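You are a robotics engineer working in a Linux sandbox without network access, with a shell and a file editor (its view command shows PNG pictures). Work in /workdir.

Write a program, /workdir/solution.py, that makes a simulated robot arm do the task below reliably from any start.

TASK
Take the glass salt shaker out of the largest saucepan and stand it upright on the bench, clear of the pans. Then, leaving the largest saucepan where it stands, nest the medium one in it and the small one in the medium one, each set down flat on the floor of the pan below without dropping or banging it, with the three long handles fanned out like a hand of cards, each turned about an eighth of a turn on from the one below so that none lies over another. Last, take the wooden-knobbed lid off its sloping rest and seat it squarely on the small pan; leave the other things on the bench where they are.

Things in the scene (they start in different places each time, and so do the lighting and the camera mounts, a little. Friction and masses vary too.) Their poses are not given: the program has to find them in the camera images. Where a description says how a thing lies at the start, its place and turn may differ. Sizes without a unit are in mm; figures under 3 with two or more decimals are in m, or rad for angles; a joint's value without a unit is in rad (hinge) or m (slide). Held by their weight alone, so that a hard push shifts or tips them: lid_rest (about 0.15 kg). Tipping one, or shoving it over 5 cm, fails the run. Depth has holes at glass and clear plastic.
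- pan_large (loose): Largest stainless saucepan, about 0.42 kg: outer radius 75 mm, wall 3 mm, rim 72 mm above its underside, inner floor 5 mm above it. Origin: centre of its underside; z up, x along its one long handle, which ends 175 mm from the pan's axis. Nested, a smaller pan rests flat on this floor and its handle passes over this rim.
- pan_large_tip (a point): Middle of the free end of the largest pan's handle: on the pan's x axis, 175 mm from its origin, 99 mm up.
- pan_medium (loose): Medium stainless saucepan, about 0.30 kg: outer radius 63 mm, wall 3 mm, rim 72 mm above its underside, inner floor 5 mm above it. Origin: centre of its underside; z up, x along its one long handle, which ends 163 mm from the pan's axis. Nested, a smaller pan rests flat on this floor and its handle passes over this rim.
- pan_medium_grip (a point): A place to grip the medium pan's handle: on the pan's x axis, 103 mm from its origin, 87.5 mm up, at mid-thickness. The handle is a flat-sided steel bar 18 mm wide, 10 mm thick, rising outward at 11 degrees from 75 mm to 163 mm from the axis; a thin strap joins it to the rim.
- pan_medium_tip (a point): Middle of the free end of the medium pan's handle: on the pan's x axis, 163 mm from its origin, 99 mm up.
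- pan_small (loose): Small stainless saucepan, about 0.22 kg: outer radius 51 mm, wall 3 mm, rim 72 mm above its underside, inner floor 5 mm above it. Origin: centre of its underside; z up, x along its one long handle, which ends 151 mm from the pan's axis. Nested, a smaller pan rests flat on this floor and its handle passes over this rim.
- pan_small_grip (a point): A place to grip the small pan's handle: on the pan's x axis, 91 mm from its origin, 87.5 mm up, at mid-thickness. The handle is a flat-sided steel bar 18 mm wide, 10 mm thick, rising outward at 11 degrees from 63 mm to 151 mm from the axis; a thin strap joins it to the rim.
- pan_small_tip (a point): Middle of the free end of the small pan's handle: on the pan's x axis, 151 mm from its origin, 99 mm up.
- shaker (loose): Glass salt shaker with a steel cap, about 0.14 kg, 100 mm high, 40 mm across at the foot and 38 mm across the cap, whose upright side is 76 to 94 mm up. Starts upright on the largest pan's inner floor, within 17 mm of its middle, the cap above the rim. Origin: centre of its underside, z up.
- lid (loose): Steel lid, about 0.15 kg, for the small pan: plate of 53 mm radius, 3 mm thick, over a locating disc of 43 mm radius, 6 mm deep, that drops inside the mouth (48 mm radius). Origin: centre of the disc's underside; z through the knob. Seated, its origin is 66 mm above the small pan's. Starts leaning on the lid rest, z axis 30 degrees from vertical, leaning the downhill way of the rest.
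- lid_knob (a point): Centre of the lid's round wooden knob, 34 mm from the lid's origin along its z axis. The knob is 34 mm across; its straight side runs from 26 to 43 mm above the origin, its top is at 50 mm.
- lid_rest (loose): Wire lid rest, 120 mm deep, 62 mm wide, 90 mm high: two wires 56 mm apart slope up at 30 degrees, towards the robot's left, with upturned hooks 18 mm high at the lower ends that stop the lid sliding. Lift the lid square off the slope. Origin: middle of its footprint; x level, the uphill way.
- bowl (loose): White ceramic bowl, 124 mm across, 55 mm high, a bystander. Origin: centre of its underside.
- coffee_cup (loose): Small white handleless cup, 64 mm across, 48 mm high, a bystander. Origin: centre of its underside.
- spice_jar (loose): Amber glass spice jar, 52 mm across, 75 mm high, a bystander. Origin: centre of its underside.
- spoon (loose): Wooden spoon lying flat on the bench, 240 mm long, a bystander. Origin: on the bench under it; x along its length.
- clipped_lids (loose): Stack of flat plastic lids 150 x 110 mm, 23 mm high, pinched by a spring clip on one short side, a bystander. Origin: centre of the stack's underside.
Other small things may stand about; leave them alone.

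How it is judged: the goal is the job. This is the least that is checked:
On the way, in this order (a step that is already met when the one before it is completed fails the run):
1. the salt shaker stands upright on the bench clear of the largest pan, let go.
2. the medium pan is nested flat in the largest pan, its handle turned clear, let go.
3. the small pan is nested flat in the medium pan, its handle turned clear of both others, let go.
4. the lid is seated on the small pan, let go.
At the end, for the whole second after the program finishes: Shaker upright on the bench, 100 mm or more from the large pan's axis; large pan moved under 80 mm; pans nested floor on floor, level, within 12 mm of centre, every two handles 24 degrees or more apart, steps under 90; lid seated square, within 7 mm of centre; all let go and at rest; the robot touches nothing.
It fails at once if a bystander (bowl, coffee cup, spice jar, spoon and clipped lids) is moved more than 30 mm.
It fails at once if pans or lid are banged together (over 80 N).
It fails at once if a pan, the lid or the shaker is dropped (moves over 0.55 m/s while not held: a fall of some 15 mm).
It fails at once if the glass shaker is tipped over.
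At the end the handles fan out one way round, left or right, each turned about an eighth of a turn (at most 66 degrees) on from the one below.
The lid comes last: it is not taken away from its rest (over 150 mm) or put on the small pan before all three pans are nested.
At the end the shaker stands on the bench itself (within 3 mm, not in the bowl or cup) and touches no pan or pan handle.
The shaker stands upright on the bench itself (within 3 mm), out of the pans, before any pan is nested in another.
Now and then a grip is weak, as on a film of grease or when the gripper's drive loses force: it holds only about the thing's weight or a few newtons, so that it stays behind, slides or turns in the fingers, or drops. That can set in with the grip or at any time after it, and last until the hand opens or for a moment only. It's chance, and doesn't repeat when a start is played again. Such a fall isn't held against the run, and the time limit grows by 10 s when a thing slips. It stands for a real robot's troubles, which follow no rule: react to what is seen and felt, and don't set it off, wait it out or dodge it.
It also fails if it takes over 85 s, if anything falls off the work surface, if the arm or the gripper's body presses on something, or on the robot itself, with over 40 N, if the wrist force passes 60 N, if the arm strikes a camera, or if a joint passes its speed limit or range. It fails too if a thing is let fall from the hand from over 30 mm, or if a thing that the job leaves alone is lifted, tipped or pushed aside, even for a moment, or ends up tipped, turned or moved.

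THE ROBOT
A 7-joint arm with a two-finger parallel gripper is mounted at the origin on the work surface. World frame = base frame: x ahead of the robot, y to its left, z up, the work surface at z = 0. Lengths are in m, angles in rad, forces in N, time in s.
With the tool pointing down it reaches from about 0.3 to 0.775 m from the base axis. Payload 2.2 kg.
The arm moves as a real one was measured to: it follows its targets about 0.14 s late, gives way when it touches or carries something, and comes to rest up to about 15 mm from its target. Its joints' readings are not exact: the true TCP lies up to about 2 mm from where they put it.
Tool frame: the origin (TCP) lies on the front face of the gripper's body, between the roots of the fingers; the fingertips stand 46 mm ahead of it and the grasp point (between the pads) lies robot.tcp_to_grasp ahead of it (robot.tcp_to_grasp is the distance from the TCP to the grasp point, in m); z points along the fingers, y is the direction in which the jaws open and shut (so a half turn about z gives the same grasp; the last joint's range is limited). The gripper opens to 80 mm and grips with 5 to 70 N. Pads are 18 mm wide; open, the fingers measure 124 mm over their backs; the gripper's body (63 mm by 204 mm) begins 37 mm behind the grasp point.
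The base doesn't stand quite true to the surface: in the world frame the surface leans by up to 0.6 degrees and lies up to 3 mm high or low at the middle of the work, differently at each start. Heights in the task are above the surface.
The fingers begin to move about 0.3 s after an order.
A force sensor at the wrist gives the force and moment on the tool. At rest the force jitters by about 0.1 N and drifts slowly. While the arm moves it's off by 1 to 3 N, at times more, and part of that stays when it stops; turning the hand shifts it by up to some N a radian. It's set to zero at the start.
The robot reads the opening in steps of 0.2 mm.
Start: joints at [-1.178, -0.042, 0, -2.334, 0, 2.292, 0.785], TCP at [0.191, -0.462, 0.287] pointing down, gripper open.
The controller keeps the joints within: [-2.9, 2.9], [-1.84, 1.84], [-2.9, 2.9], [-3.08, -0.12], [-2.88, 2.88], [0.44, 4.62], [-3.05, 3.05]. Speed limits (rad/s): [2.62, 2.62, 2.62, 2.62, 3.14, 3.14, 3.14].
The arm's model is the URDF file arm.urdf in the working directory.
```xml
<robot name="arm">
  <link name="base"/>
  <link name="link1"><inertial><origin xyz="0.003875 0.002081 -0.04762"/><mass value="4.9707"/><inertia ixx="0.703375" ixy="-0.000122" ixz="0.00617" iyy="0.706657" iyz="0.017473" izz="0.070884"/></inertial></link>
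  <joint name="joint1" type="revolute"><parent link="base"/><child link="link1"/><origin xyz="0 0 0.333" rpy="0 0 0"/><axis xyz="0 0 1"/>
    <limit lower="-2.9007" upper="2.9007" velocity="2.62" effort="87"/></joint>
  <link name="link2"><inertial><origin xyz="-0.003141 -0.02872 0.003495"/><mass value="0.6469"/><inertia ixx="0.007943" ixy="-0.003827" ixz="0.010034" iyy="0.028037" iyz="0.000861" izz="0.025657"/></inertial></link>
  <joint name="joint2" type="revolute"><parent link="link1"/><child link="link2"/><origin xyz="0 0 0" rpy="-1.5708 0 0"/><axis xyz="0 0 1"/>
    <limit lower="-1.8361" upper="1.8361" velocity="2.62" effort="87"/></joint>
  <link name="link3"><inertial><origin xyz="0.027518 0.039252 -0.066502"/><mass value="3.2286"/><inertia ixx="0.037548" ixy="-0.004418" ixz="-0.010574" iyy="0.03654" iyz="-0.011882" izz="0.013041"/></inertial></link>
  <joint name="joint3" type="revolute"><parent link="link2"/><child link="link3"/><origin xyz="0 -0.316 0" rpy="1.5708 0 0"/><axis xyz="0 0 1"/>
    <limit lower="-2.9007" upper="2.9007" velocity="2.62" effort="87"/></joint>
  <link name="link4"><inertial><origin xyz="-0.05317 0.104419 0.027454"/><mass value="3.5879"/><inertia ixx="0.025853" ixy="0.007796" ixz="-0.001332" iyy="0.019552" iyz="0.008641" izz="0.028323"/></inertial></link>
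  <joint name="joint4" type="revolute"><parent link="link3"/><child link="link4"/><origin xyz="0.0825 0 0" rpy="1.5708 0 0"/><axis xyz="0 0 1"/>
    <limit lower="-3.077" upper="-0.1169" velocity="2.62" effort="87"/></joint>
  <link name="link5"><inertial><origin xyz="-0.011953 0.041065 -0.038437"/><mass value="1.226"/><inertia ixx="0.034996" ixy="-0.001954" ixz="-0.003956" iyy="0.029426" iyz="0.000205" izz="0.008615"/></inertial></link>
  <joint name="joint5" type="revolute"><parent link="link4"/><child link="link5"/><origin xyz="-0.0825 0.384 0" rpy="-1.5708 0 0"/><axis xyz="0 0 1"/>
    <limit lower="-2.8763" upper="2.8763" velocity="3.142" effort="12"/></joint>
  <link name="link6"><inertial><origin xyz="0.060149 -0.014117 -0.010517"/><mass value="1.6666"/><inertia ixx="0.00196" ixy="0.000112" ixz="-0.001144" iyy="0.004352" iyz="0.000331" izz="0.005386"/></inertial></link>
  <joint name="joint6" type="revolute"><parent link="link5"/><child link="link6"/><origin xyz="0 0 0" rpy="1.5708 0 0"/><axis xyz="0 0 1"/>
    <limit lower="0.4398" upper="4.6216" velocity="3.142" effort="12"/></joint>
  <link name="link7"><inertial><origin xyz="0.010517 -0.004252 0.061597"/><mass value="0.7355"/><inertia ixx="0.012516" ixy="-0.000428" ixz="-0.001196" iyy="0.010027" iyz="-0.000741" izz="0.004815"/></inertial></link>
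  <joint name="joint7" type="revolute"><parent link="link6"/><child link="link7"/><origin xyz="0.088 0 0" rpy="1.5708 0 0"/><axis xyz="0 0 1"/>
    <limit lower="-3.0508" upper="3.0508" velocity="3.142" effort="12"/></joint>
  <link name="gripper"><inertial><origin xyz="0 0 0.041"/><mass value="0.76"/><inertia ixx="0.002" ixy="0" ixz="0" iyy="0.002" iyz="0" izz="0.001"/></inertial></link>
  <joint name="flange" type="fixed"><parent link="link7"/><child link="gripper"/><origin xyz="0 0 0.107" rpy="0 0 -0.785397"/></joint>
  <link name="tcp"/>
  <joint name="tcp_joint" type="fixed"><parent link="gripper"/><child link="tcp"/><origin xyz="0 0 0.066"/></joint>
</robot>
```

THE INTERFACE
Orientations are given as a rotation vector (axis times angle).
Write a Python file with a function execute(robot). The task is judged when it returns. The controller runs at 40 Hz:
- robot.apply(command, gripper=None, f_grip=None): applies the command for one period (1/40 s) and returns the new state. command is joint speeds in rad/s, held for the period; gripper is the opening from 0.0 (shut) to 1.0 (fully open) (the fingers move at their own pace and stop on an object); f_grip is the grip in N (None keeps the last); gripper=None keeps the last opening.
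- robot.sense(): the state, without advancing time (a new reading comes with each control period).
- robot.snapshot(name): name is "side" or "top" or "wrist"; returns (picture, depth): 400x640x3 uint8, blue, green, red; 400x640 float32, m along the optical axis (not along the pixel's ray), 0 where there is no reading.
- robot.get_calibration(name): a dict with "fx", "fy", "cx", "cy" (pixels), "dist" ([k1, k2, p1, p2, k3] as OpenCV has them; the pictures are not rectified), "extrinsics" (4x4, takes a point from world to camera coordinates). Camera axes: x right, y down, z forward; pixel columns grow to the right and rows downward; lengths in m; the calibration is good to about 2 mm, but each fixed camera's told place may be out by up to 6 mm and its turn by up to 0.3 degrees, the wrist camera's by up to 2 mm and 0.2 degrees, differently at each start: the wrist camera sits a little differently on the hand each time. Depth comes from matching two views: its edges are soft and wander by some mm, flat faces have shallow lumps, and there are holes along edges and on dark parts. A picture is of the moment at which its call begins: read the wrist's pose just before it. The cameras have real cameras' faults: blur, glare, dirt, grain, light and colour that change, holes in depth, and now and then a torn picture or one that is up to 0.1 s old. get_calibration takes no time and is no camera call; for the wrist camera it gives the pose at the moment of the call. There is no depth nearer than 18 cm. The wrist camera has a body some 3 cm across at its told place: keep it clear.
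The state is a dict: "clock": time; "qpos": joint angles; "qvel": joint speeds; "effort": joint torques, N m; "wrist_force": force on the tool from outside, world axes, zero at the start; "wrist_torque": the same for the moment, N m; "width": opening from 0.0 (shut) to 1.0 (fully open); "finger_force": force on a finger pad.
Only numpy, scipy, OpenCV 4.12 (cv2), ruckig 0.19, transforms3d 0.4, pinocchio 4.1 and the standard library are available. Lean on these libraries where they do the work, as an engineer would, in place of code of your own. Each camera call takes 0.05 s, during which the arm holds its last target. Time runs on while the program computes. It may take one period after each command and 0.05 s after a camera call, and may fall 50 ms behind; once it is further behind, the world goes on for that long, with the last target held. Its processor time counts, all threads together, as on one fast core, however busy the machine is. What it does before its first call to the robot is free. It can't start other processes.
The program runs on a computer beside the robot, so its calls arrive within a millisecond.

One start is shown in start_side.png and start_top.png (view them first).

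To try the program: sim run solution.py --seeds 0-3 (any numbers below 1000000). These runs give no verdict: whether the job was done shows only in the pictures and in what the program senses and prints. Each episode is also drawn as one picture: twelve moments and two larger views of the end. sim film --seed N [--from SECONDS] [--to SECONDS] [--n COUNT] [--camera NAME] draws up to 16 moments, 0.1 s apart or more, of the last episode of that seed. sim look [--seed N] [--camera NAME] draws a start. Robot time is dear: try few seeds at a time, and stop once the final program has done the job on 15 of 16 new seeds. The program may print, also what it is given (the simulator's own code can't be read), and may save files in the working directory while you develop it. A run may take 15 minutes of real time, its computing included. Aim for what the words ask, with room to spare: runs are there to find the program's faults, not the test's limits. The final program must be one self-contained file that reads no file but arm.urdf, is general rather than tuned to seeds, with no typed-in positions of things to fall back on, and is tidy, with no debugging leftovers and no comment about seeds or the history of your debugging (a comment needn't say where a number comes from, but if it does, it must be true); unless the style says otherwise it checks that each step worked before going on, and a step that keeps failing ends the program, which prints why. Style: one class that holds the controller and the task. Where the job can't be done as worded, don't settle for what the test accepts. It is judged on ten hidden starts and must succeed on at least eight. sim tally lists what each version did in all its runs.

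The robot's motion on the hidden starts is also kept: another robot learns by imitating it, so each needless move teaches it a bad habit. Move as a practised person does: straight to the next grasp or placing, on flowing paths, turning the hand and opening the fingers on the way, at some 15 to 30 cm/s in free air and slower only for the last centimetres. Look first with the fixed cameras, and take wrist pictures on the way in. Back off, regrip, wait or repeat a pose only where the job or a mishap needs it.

View /workdir/start_side.png

View /workdir/start_top.png

```bash
cd /workdir; ls -la; sim --help; sim run --help; sim film --help; sim look --help; nproc; python3 -V; python3 -c "import matplotlib"
```

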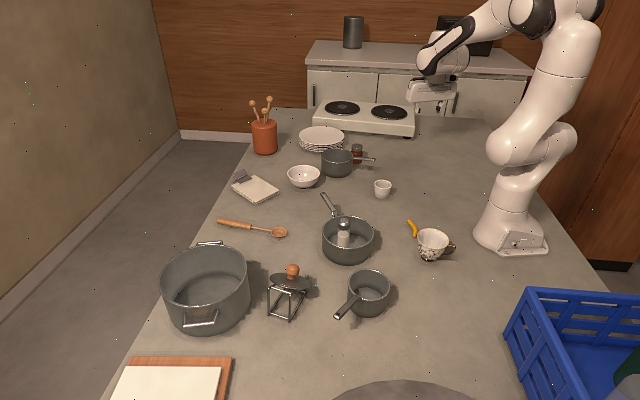

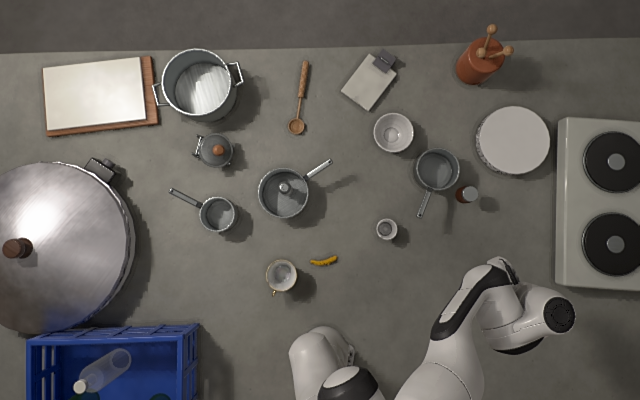

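```text
total 616
drwxr-xr-x  3 agent agent   4096 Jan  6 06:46 .
drwxr-xr-x 23 root  root    4096 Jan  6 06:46 ..
-rw-r--r--  1 agent agent   3567 Jan  1  1970 arm.urdf
drwxr-xr-x  2 agent agent   4096 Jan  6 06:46 pics
-rw-r--r--  1 agent agent 332104 Jan  1  1970 start_side.png
-rw-r--r--  1 agent agent 276354 Jan  1  1970 start_top.png
usage: sim [-h] {run,look,film,tally} ...

positional arguments:
  {run,look,film,tally}

options:
  -h, --help            show this help message and exit
usage: sim run [-h] [--seeds SEEDS] [--film] program

positional arguments:
  program

options:
  -h, --help     show this help message and exit
  --seeds SEEDS
  --film
usage: sim film [-h] [--seed SEED] [--from START] [--to STOP] [--n N]
                [--camera CAMERA]

options:
  -h, --help       show this help message and exit
  --seed SEED
  --from START
  --to STOP
  --n N
  --camera CAMERA
usage: sim look [-h] [--seed SEED] [--camera CAMERA]

options:
  -h, --help       show this help message and exit
  --seed SEED
  --camera CAMERA
4
Python 3.13.15
Traceback (most recent call last):
  File "<string>", line 1, in <module>
    import matplotlib
ModuleNotFoundError: No module named 'matplotlib'
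```

```bash
cd /workdir; mkdir -p dev data; cat > dev/grab.py <<'E'
import numpy as np, pickle, time, os
def execute(robot):
    d={}
    d['state']=robot.sense()
    for n in ('top','side','wrist'):
        d[n]=(robot.get_calibration(n),)+tuple(robot.snapshot(n))
    d['top2']=(robot.get_calibration('top'),)+tuple(robot.snapshot('top'))
    print(d['state'], robot.tcp_to_grasp, [a for a in dir(robot) if a[0]!='_'])
    for n in ('top','side','wrist'): print(n,d[n][0])
    k=len(os.listdir('data'))
    pickle.dump(d,open(f'data/s{k}.pkl','wb'))
E
time sim run dev/grab.py --seeds 0-0; ls data pics
```

```text
seed 0: ran (1.68 s, 0.18 s of it while the program computed)
  peaks (forces smoothed over 0.04 s; joint_speed as a share of its limit): {'wrist_N': 0.06, 'joint_speed': 0.0}
  printed:
    {'clock': 0.0, 'qpos': array([-1.17810119e+00, -4.07600448e-02,  1.22862819e-04, -2.33395444e+00,
           -8.66267131e-08,  2.29225492e+00,  7.85402316e-01]), 'qvel': array([-1.93423218e-03, -5.18327894e-04, -1.69804335e-03, -4.68354358e-05,
            6.35056986e-04,  3.88155401e-03,  5.33631019e-04]), 'effort': array([ -0.09560873, -26.7932421 ,  -0.07321323,  20.89951643,
             0.47391795,   2.32906397,  -0.03432632]), 'wrist_force': array([0., 0., 0.]), 'wrist_torque': array([-0.00443074, -0.00286597, -0.00666453]), 'finger_force': 0.0, 'width': 1.0002484472049689} 0.0374 ['Unreachable', 'apply', 'get_calibration', 'sense', 'snapshot', 'tcp_to_grasp']
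    top {'fx': 479.2, 'fy': 479.2, 'cx': 321.4, 'cy': 170.7, 'dist': array([ 0.16, -0.22,  0.  ,  0.  ,  0.  ]), 'extrinsics': array([[-0.00733698, -0.99996366, -0.00434067, -0.02028071],
           [-0.99309936,  0.00779456, -0.11701666,  0.56469995],
           [ 0.11704624,  0.00345217, -0.99312047,  1.44435573],
           [ 0.        ,  0.        ,  0.        ,  1.        ]])}
    side {'fx': 360.09444444444443, 'fy': 359.6388888888889, 'cx': 323.3777777777778, 'cy': 199.73888888888888, 'dist': array([-0.0562 ,  0.06441,  0.0006 ,  0.00081, -0.02084]), 'extrinsics': array([[-0.99708188, -0.07446151,  0.01682853,  0.55477078],
           [-0.05655123,  0.57237338, -0.81804075,  0.11466077],
           [ 0.05128034, -0.81660529, -0.57491402,  1.14575844],
           [ 0.        ,  0.        ,  0.        ,  1.        ]])}
    wrist {'fx': 360.3333333333333, 'fy': 360.1666666666667, 'cx': 320.3333333333333, 'cy': 199.83333333333334, 'dist': array([-0.028 ,  0.0185,  0.    ,  0.    ,  0.    ]), 'extrinsics': array([[-9.23632972e-01, -3.83277635e-01,  6.22023792e-04,
            -2.38932596e-02],
           [-3.63172014e-01,  8.75698322e-01,  3.18211467e-01,
             4.32575795e-01],
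           [-1.22508044e-01,  2.93684701e-01, -9.48019554e-01,
             4.95875796e-01],
           [ 0.00000000e+00,  0.00000000e+00,  0.00000000e+00,
             1.00000000e+00]])}
1 run
data:
s0.pkl

pics:

real	0m30.787s
user	0m0.040s
sys	0m0.000s
```

```bash
cd /workdir; sim run dev/grab.py --seeds 1-9 | grep seed; ls data pics; cat > dev/view.py <<'E'
import pickle,cv2,numpy as np,sys
ims=[]
for k in range(10):
    d=pickle.load(open(f'data/s{k}.pkl','rb'))
    ims.append(d['top'][1][20:330,100:540])
ims+= [ims[0]*0]*2
cv2.imwrite('dev/a.png',np.vstack([np.hstack(ims[i:i+4]) for i in (0,4,8)]))
d=pickle.load(open(f'data/s0.pkl','rb'))
rows=[]
for n in ('top','side','wrist'):
    D=d[n][2]; lo,hi=np.percentile(D[D>0],[5,80])
    c=cv2.applyColorMap(np.clip((D-lo)/(hi-lo)*255,0,255).astype('u1'),cv2.COLORMAP_TURBO); c[D==0]=0
    rows.append(np.hstack([d[n][1],c]))
cv2.imwrite('dev/b.png',np.vstack(rows))
E
python3 dev/view.py
```

View /workdir/dev/a.png

View /workdir/dev/b.png

```text
seed 1: ran (1.5 s)
seed 2: ran (1.55 s, 0.05 s of it while the program computed)
seed 3: ran (1.5 s)
seed 4: ran (1.55 s, 0.05 s of it while the program computed)
seed 5: ran (1.56 s, 0.06 s of it while the program computed)
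seed 6: ran (1.5 s)
seed 7: ran (1.5 s)
seed 8: ran (1.5 s)
seed 9: ran (1.5 s)
data:
s0.pkl
s1.pkl
s2.pkl
s3.pkl
s4.pkl
s5.pkl
s6.pkl
s7.pkl
s8.pkl
s9.pkl

pics:
```

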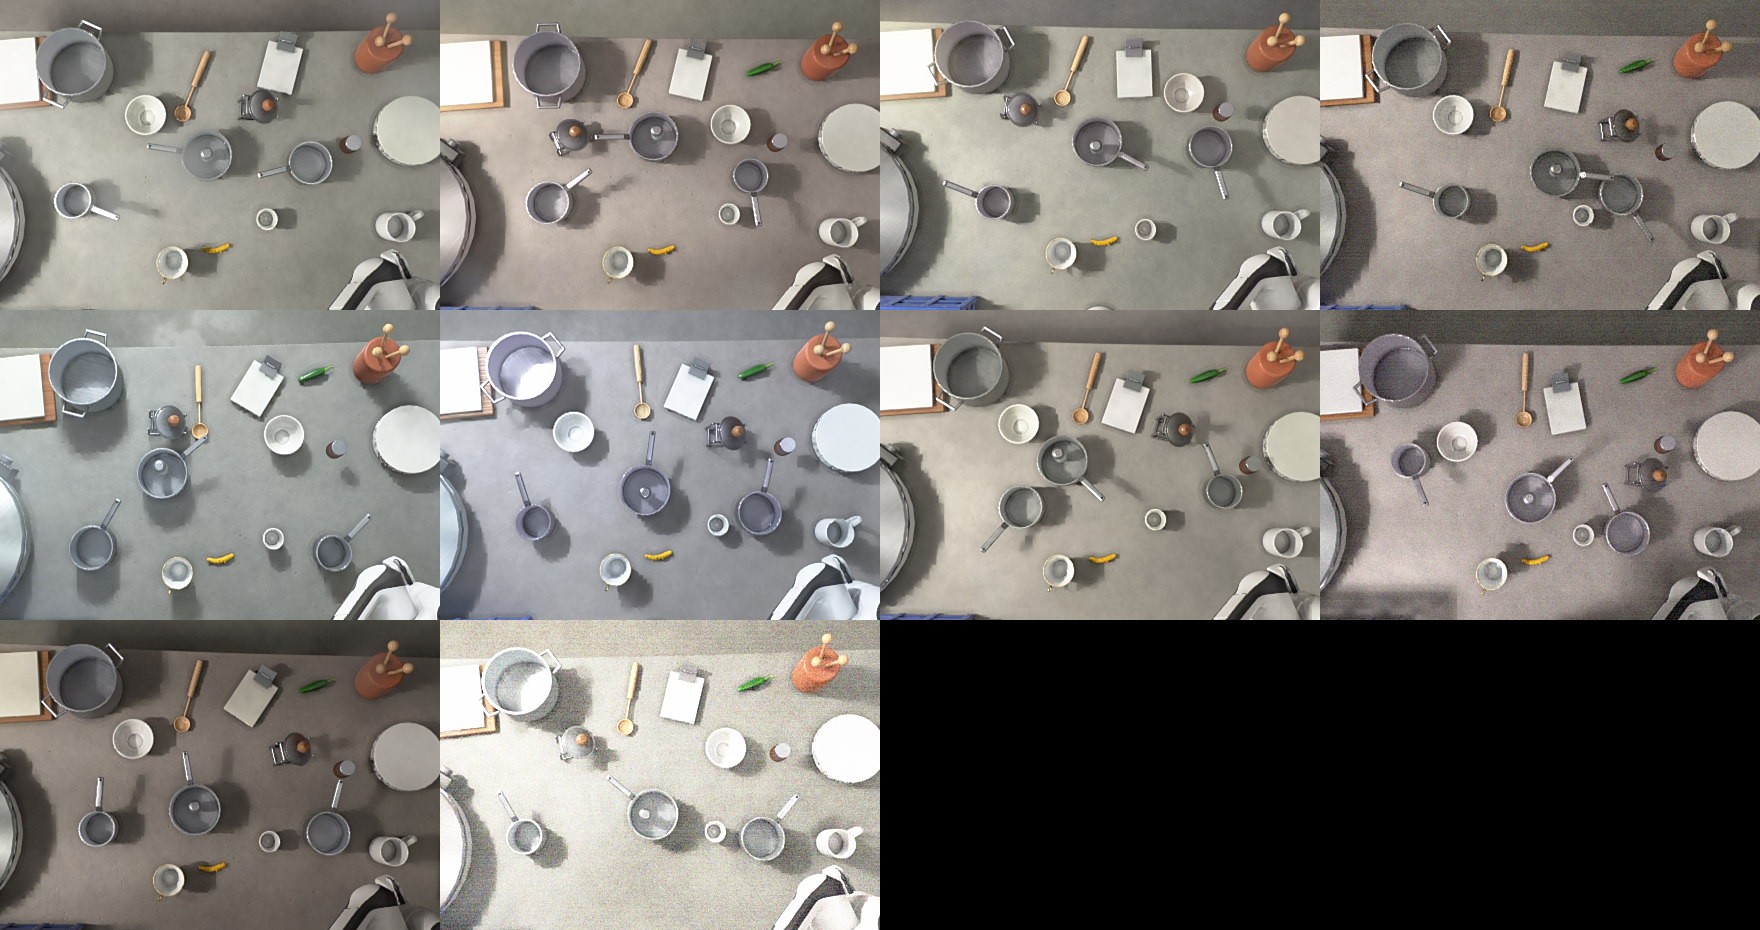

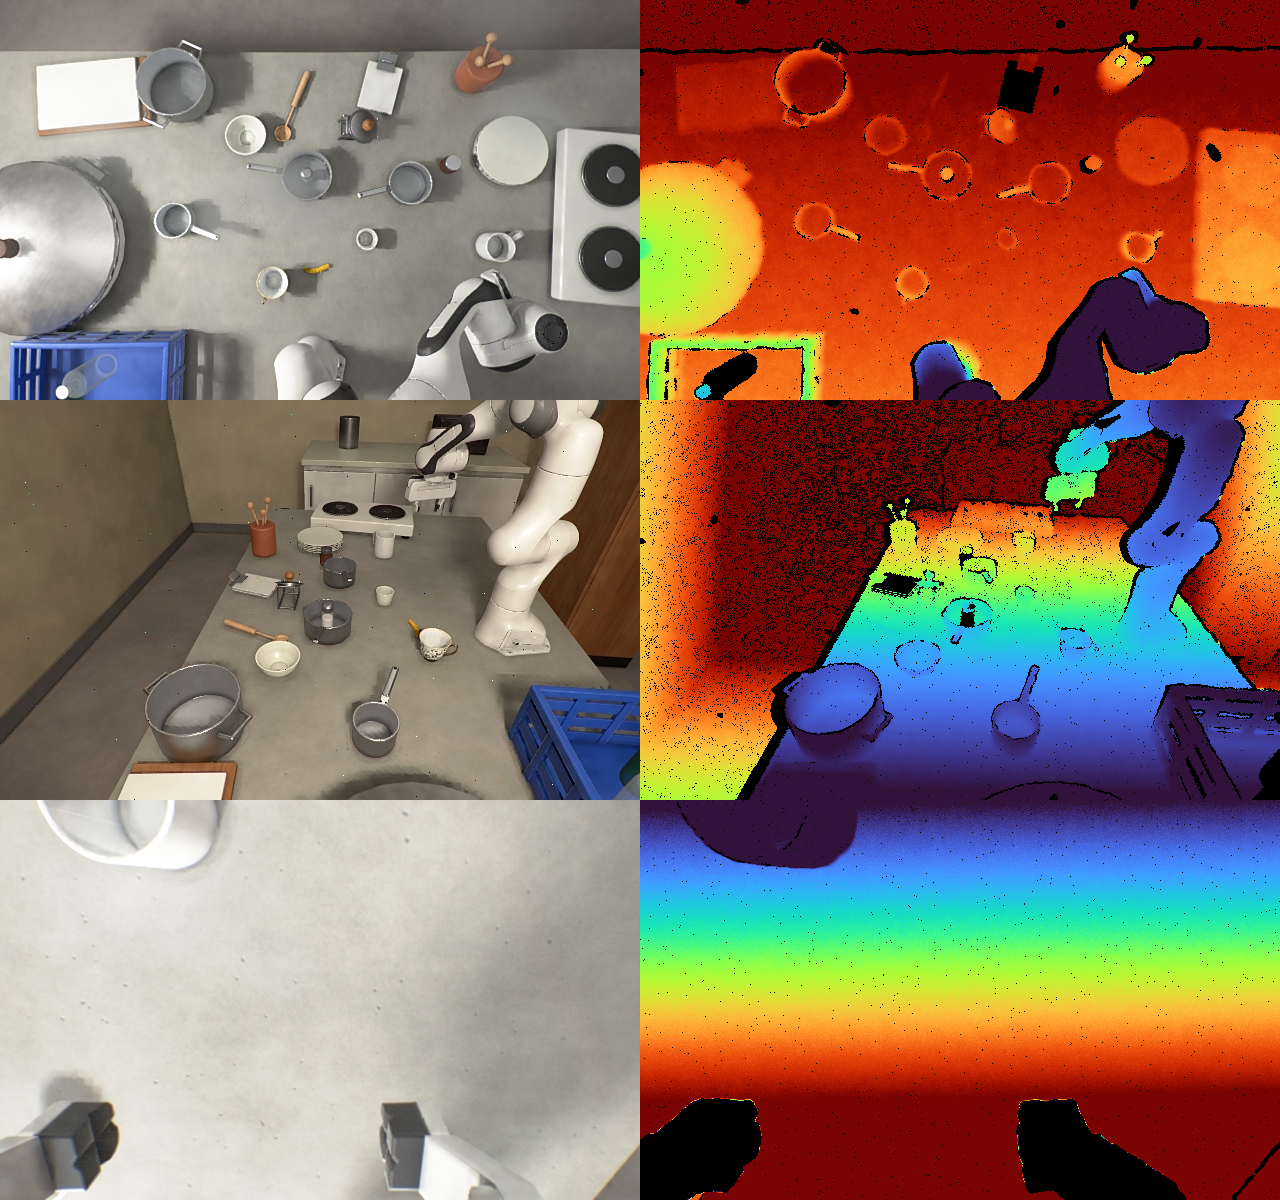

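```bash
cd /workdir; cat > dev/util.py <<'E'
import pickle,cv2,numpy as np,sys
def cloud(cal,D):
    K=np.array([[cal['fx'],0,cal['cx']],[0,cal['fy'],cal['cy']],[0,0,1]])
    u,v=np.meshgrid(np.arange(640.),np.arange(400.))
    r=cv2.undistortPoints(np.stack([u,v],-1).reshape(-1,1,2),K,cal['dist']).reshape(400,640,2)
    P=np.dstack([r*D[...,None],D]); T=np.linalg.inv(cal['extrinsics'])
    return P@T[:3,:3].T+T[:3,3]
def col(z,ok,lo=-.01,hi=.13):
    c=cv2.applyColorMap(np.clip((z-lo)/(hi-lo)*255,0,255).astype('u1'),cv2.COLORMAP_TURBO); c[~ok]=0
    return c
def hmap(P,res=.002,x=(.2,.85),y=(-.5,.5)):
    i=((x[1]-P[:,0])/res).astype(int); j=((y[1]-P[:,1])/res).astype(int)
    H=np.full((int((x[1]-x[0])/res),int((y[1]-y[0])/res)),-1.)
    m=(i>=0)&(i<H.shape[0])&(j>=0)&(j<H.shape[1])
    np.maximum.at(H,(i[m],j[m]),P[m,2]); return H
E
cat > dev/v2.py <<'E'
from util import *
rows=[]
for k in (3,9):
    d=pickle.load(open(f'data/s{k}.pkl','rb'))
    cal,im,D=d['top']; P=cloud(cal,D)
    a=cv2.resize(col(P[...,2],D>0)[70:290,130:500],None,fx=2.5,fy=2.5,interpolation=0)
    cal,im,D=d['side']; P=cloud(cal,D)
    H=hmap(P[D>0],res=.0025); b=col(H,H>-1); b=cv2.resize(b,(846,550),interpolation=0)
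    rows.append(np.hstack([a,b]))
cv2.imwrite('dev/a.png',np.vstack(rows))
for k in range(10):
    d=pickle.load(open(f'data/s{k}.pkl','rb'))
    for n in ('top','side','wrist'):
        cal,im,D=d[n]; P=cloud(cal,D)[D>0]
        m=(abs(P[:,2])<.02)
        if n!='wrist': m&=(P[:,0]>.25)&(P[:,0]<.75)&(abs(P[:,1])<.4)
        Q=P[m]
        for it in range(5):
            A=np.c_[Q[:,:2]-[.5,0],np.ones(len(Q))]; c=np.linalg.lstsq(A,Q[:,2])[0]; r=Q[:,2]-A@c; Q=Q[abs(r)<2.5*r.std()]
        print(k,n,np.round(c*1000,1),round(r.std()*1000,2),np.linalg.inv(cal['extrinsics'])[:3,3].round(3))
E
python3 dev/v2.py
```

View /workdir/dev/a.png

```text
0 top [2.  5.7 5.7] 4.24 [ 0.392 -0.03   1.5  ]
0 side [-5.7  7.9  0.2] 2.45 [0.501 0.911 0.743]
0 wrist [2.2 6.4 5. ] 0.7 [ 0.196 -0.534  0.332]
1 top [-5.1 -1.4  6. ] 4.41 [ 0.384 -0.021  1.526]
1 side [-6.5  1.9 -0.8] 2.72 [0.52  0.904 0.766]
1 wrist [-5.6 -1.3  2.4] 0.69 [ 0.196 -0.534  0.332]
2 top [ 6.9 -1.9 -1.9] 4.4 [ 0.383 -0.015  1.521]
2 side [12.  -3.3 -0.5] 2.49 [0.473 0.937 0.736]
2 wrist [11.1  3.6 -1.3] 0.7 [ 0.196 -0.534  0.332]
3 top [4.7 6.5 0.2] 4.52 [ 0.383 -0.004  1.523]
3 side [ 5.1  9.4 -3.7] 2.57 [0.495 0.928 0.777]
3 wrist [ 0.3  5.4 -3.2] 0.71 [ 0.196 -0.534  0.332]
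4 top [-7.1  6.  -0.3] 4.42 [ 0.386 -0.01   1.52 ]
4 side [-12.7  -0.9  -2.2] 2.63 [0.507 0.93  0.749]
4 wrist [-7.8 -0.2  0.8] 0.7 [ 0.196 -0.534  0.332]
5 top [-3.1  9.8  1.8] 4.48 [ 0.384 -0.012  1.509]
5 side [ 0.6 10.6  0.1] 2.58 [0.483 0.92  0.762]
5 wrist [-0.4  7.5 -1. ] 0.7 [ 0.196 -0.534  0.332]
6 top [10.3  8.   2.6] 4.62 [ 0.364 -0.032  1.503]
6 side [5.6 5.5 1. ] 2.67 [0.479 0.905 0.764]
6 wrist [3.4 8.9 2.6] 0.7 [ 0.196 -0.534  0.332]
7 top [-7.4 -5.3  3.6] 4.4 [ 0.422 -0.028  1.516]
7 side [-3.3  0.   5.3] 2.55 [0.506 0.915 0.753]
7 wrist [-6.5  2.3  6.1] 0.69 [ 0.196 -0.534  0.332]
8 top [-4.5 -0.9  6.8] 4.5 [ 4.110e-01 -1.000e-03  1.515e+00]
8 side [-4.5 -2.   2.2] 2.69 [0.518 0.918 0.773]
8 wrist [-5.4 -1.8 -0.7] 0.7 [ 0.196 -0.534  0.332]
9 top [-6.8 -5.   4.8] 4.3 [ 0.394 -0.006  1.524]
9 side [-11.3   0.6  -6.6] 2.62 [0.519 0.935 0.754]
9 wrist [-6.4 -6.5 -0.9] 0.7 [ 0.196 -0.534  0.332]
```

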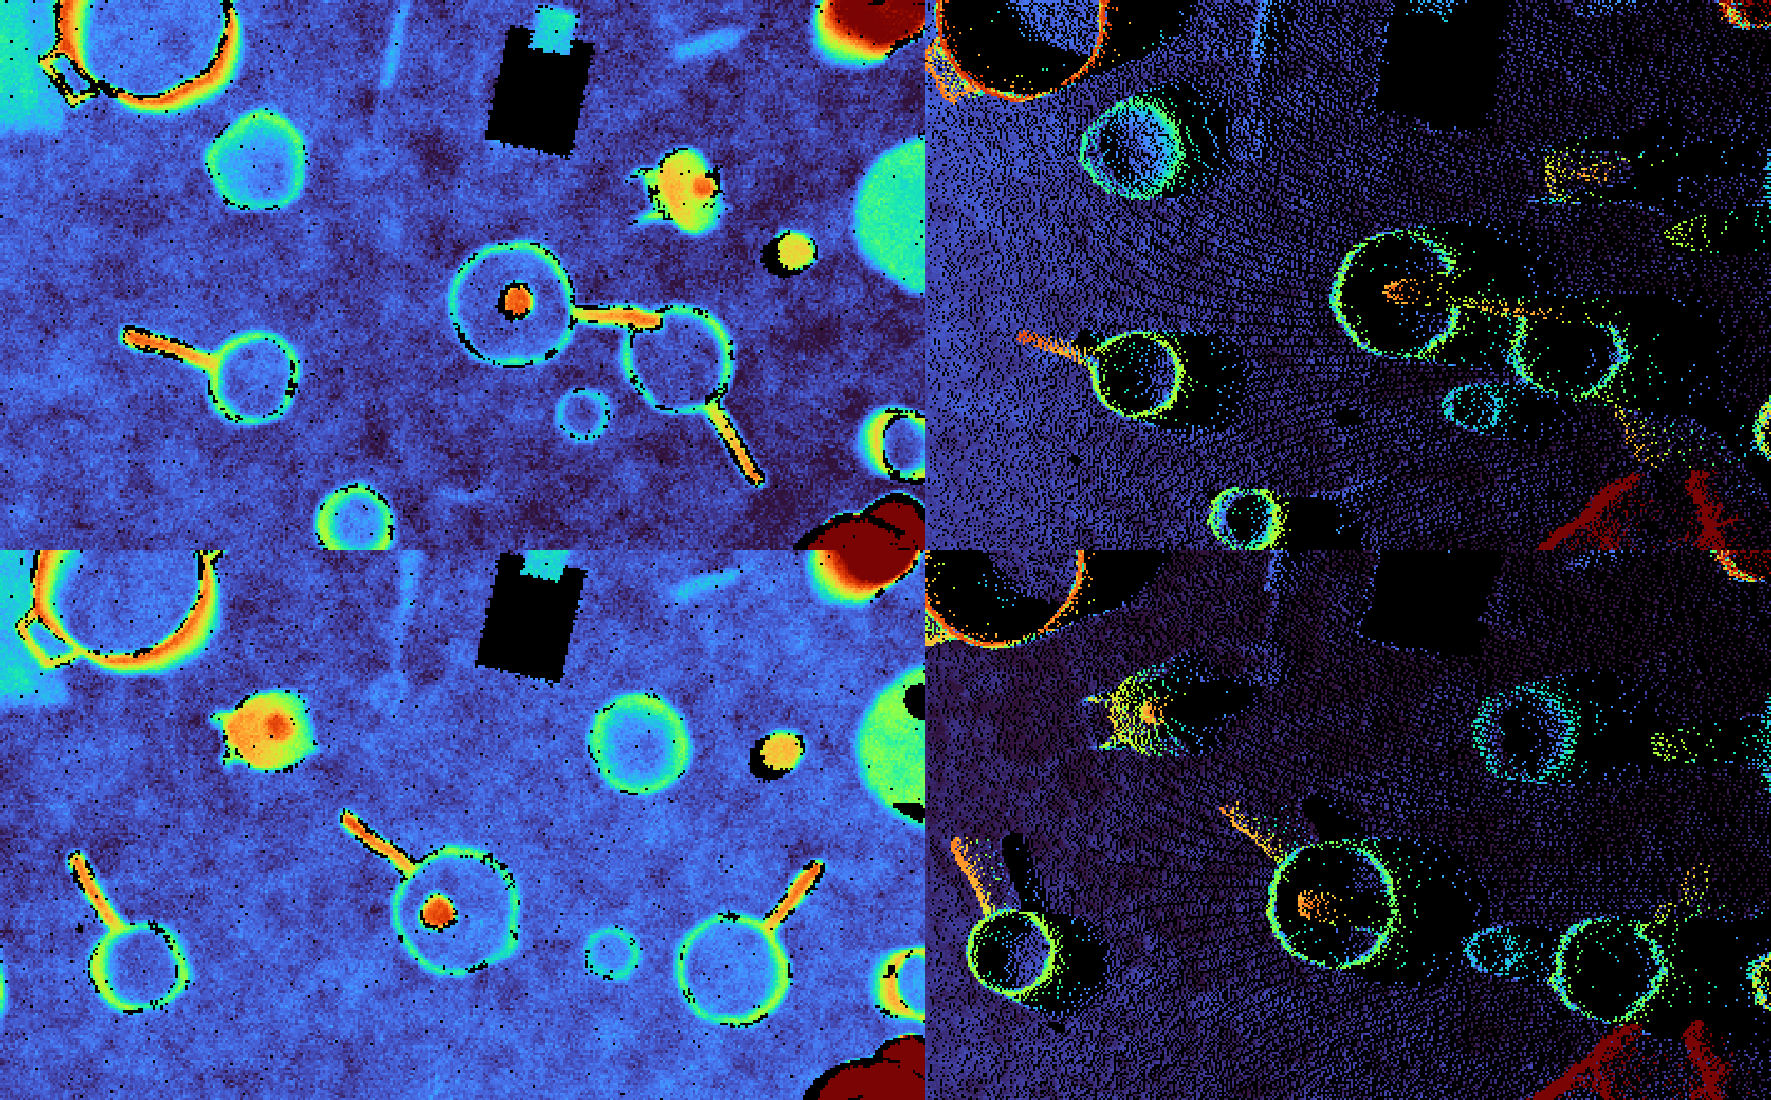

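```bash
cd /workdir; cat > dev/ident.py <<'E'
import numpy as np, pickle, pinocchio as pin
m=pin.buildModelFromUrdf('arm.urdf'); D=m.createData(); F=m.getFrameId('tcp')
def fk(q):
    pin.framesForwardKinematics(m,D,q); return D.oMf[F].copy()
def ik(p,yaw,q):
    R=pin.rpy.rpyToMatrix(np.pi,0,yaw); q=q.copy()
    for i in range(30):
        M=fk(q); e=np.r_[p-M.translation,pin.log3(R@M.rotation.T)]
        J=pin.computeFrameJacobian(m,D,q,F,pin.LOCAL_WORLD_ALIGNED); J[:,2]=0
        q+=np.linalg.pinv(J)@e*min(1,.3/max(1e-9,np.linalg.norm(e)))
    return q
def execute(robot):
    s=robot.sense(); qt=s['qpos'].copy(); log=[]; pics=[]
    def step(q,g=None):
        nonlocal qt,s
        s=robot.apply((q-qt)*40,g); qt=q.copy(); log.append(dict(s,qt=qt))
    def go(p,yaw,T,hold=.8,snap=False):
        q0=qt.copy(); q1=ik(np.array(p),yaw,q0); n=int(T*40)
        for i in range(1,n+1):
            u=i/n; step(q0+(q1-q0)*(10*u**3-15*u**4+6*u**5))
            if snap and i in(n//2,n*3//4): shot()
        for i in range(int(hold*40)): step(q1)
    def shot():
        pics.append((robot.sense(),robot.get_calibration('wrist'))+tuple(robot.snapshot('wrist')))
    go([.53,-.25,.25],0,2);shot()
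    go([.55,.0,.25],0,1.5,snap=True);shot();shot()
    go([.55,.0,.19],0,1);shot()
    go([.55,.0,.25],1.5,1.5);shot()
    go([.69,-.16,.28],1.5,1.5);shot()
    go([.42,.33,.25],1.,2.5);shot()
    go([.42,.33,.22],1.,2.)
    go([.43,.33,.22],1.,1.)
    go([.43,.32,.22],1.,1.)
    go([.42,.32,.22],1.,1.)
    for i in range(50): step(qt,0.)
    shot()
    for i in range(50): step(qt,.5)
    pickle.dump((log,pics),open('data/ident.pkl','wb'))
E
sim run dev/ident.py --seeds 0-0; cat > dev/v3.py <<'E'
from util import *
import pinocchio as pin
from ident import fk,m,D
np.set_printoptions(precision=2,suppress=True,linewidth=200)
log,pics=pickle.load(open('data/ident.pkl','rb'))
for s in log[::8]:
    a,b=fk(s['qpos']),fk(s['qt'])
    print(f"{s['clock']:.2f}",(a.translation-b.translation)*1e3,(s['qpos']-s['qt'])*1e3,s['effort']-pin.computeGeneralizedGravity(m,D,s['qpos']),s['wrist_force'],s['wrist_torque'],round(s['width'],2),round(s['finger_force'],1))
print([(round(s['width'],2)) for s in log[-100:]])
ims=[]
for s,cal,im,Dp in pics:
    P=cloud(cal,Dp); ims.append(np.hstack([im,col(P[...,2],Dp>0)]))
cv2.imwrite('dev/a.png',np.vstack([ims[i] for i in (0,1,3,5)]))
cv2.imwrite('dev/b.png',np.vstack([ims[i] for i in (6,7,8,9)]))
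s,cal=pics[0][:2]; print(np.linalg.inv(fk(s['qpos']).homogeneous)@np.linalg.inv(cal['extrinsics'])*1000)
s,cal=pics[1][:2]; print(np.linalg.inv(fk(s['qpos']).homogeneous)@np.linalg.inv(cal['extrinsics'])*1000)
E
python3 dev/v3.py
```

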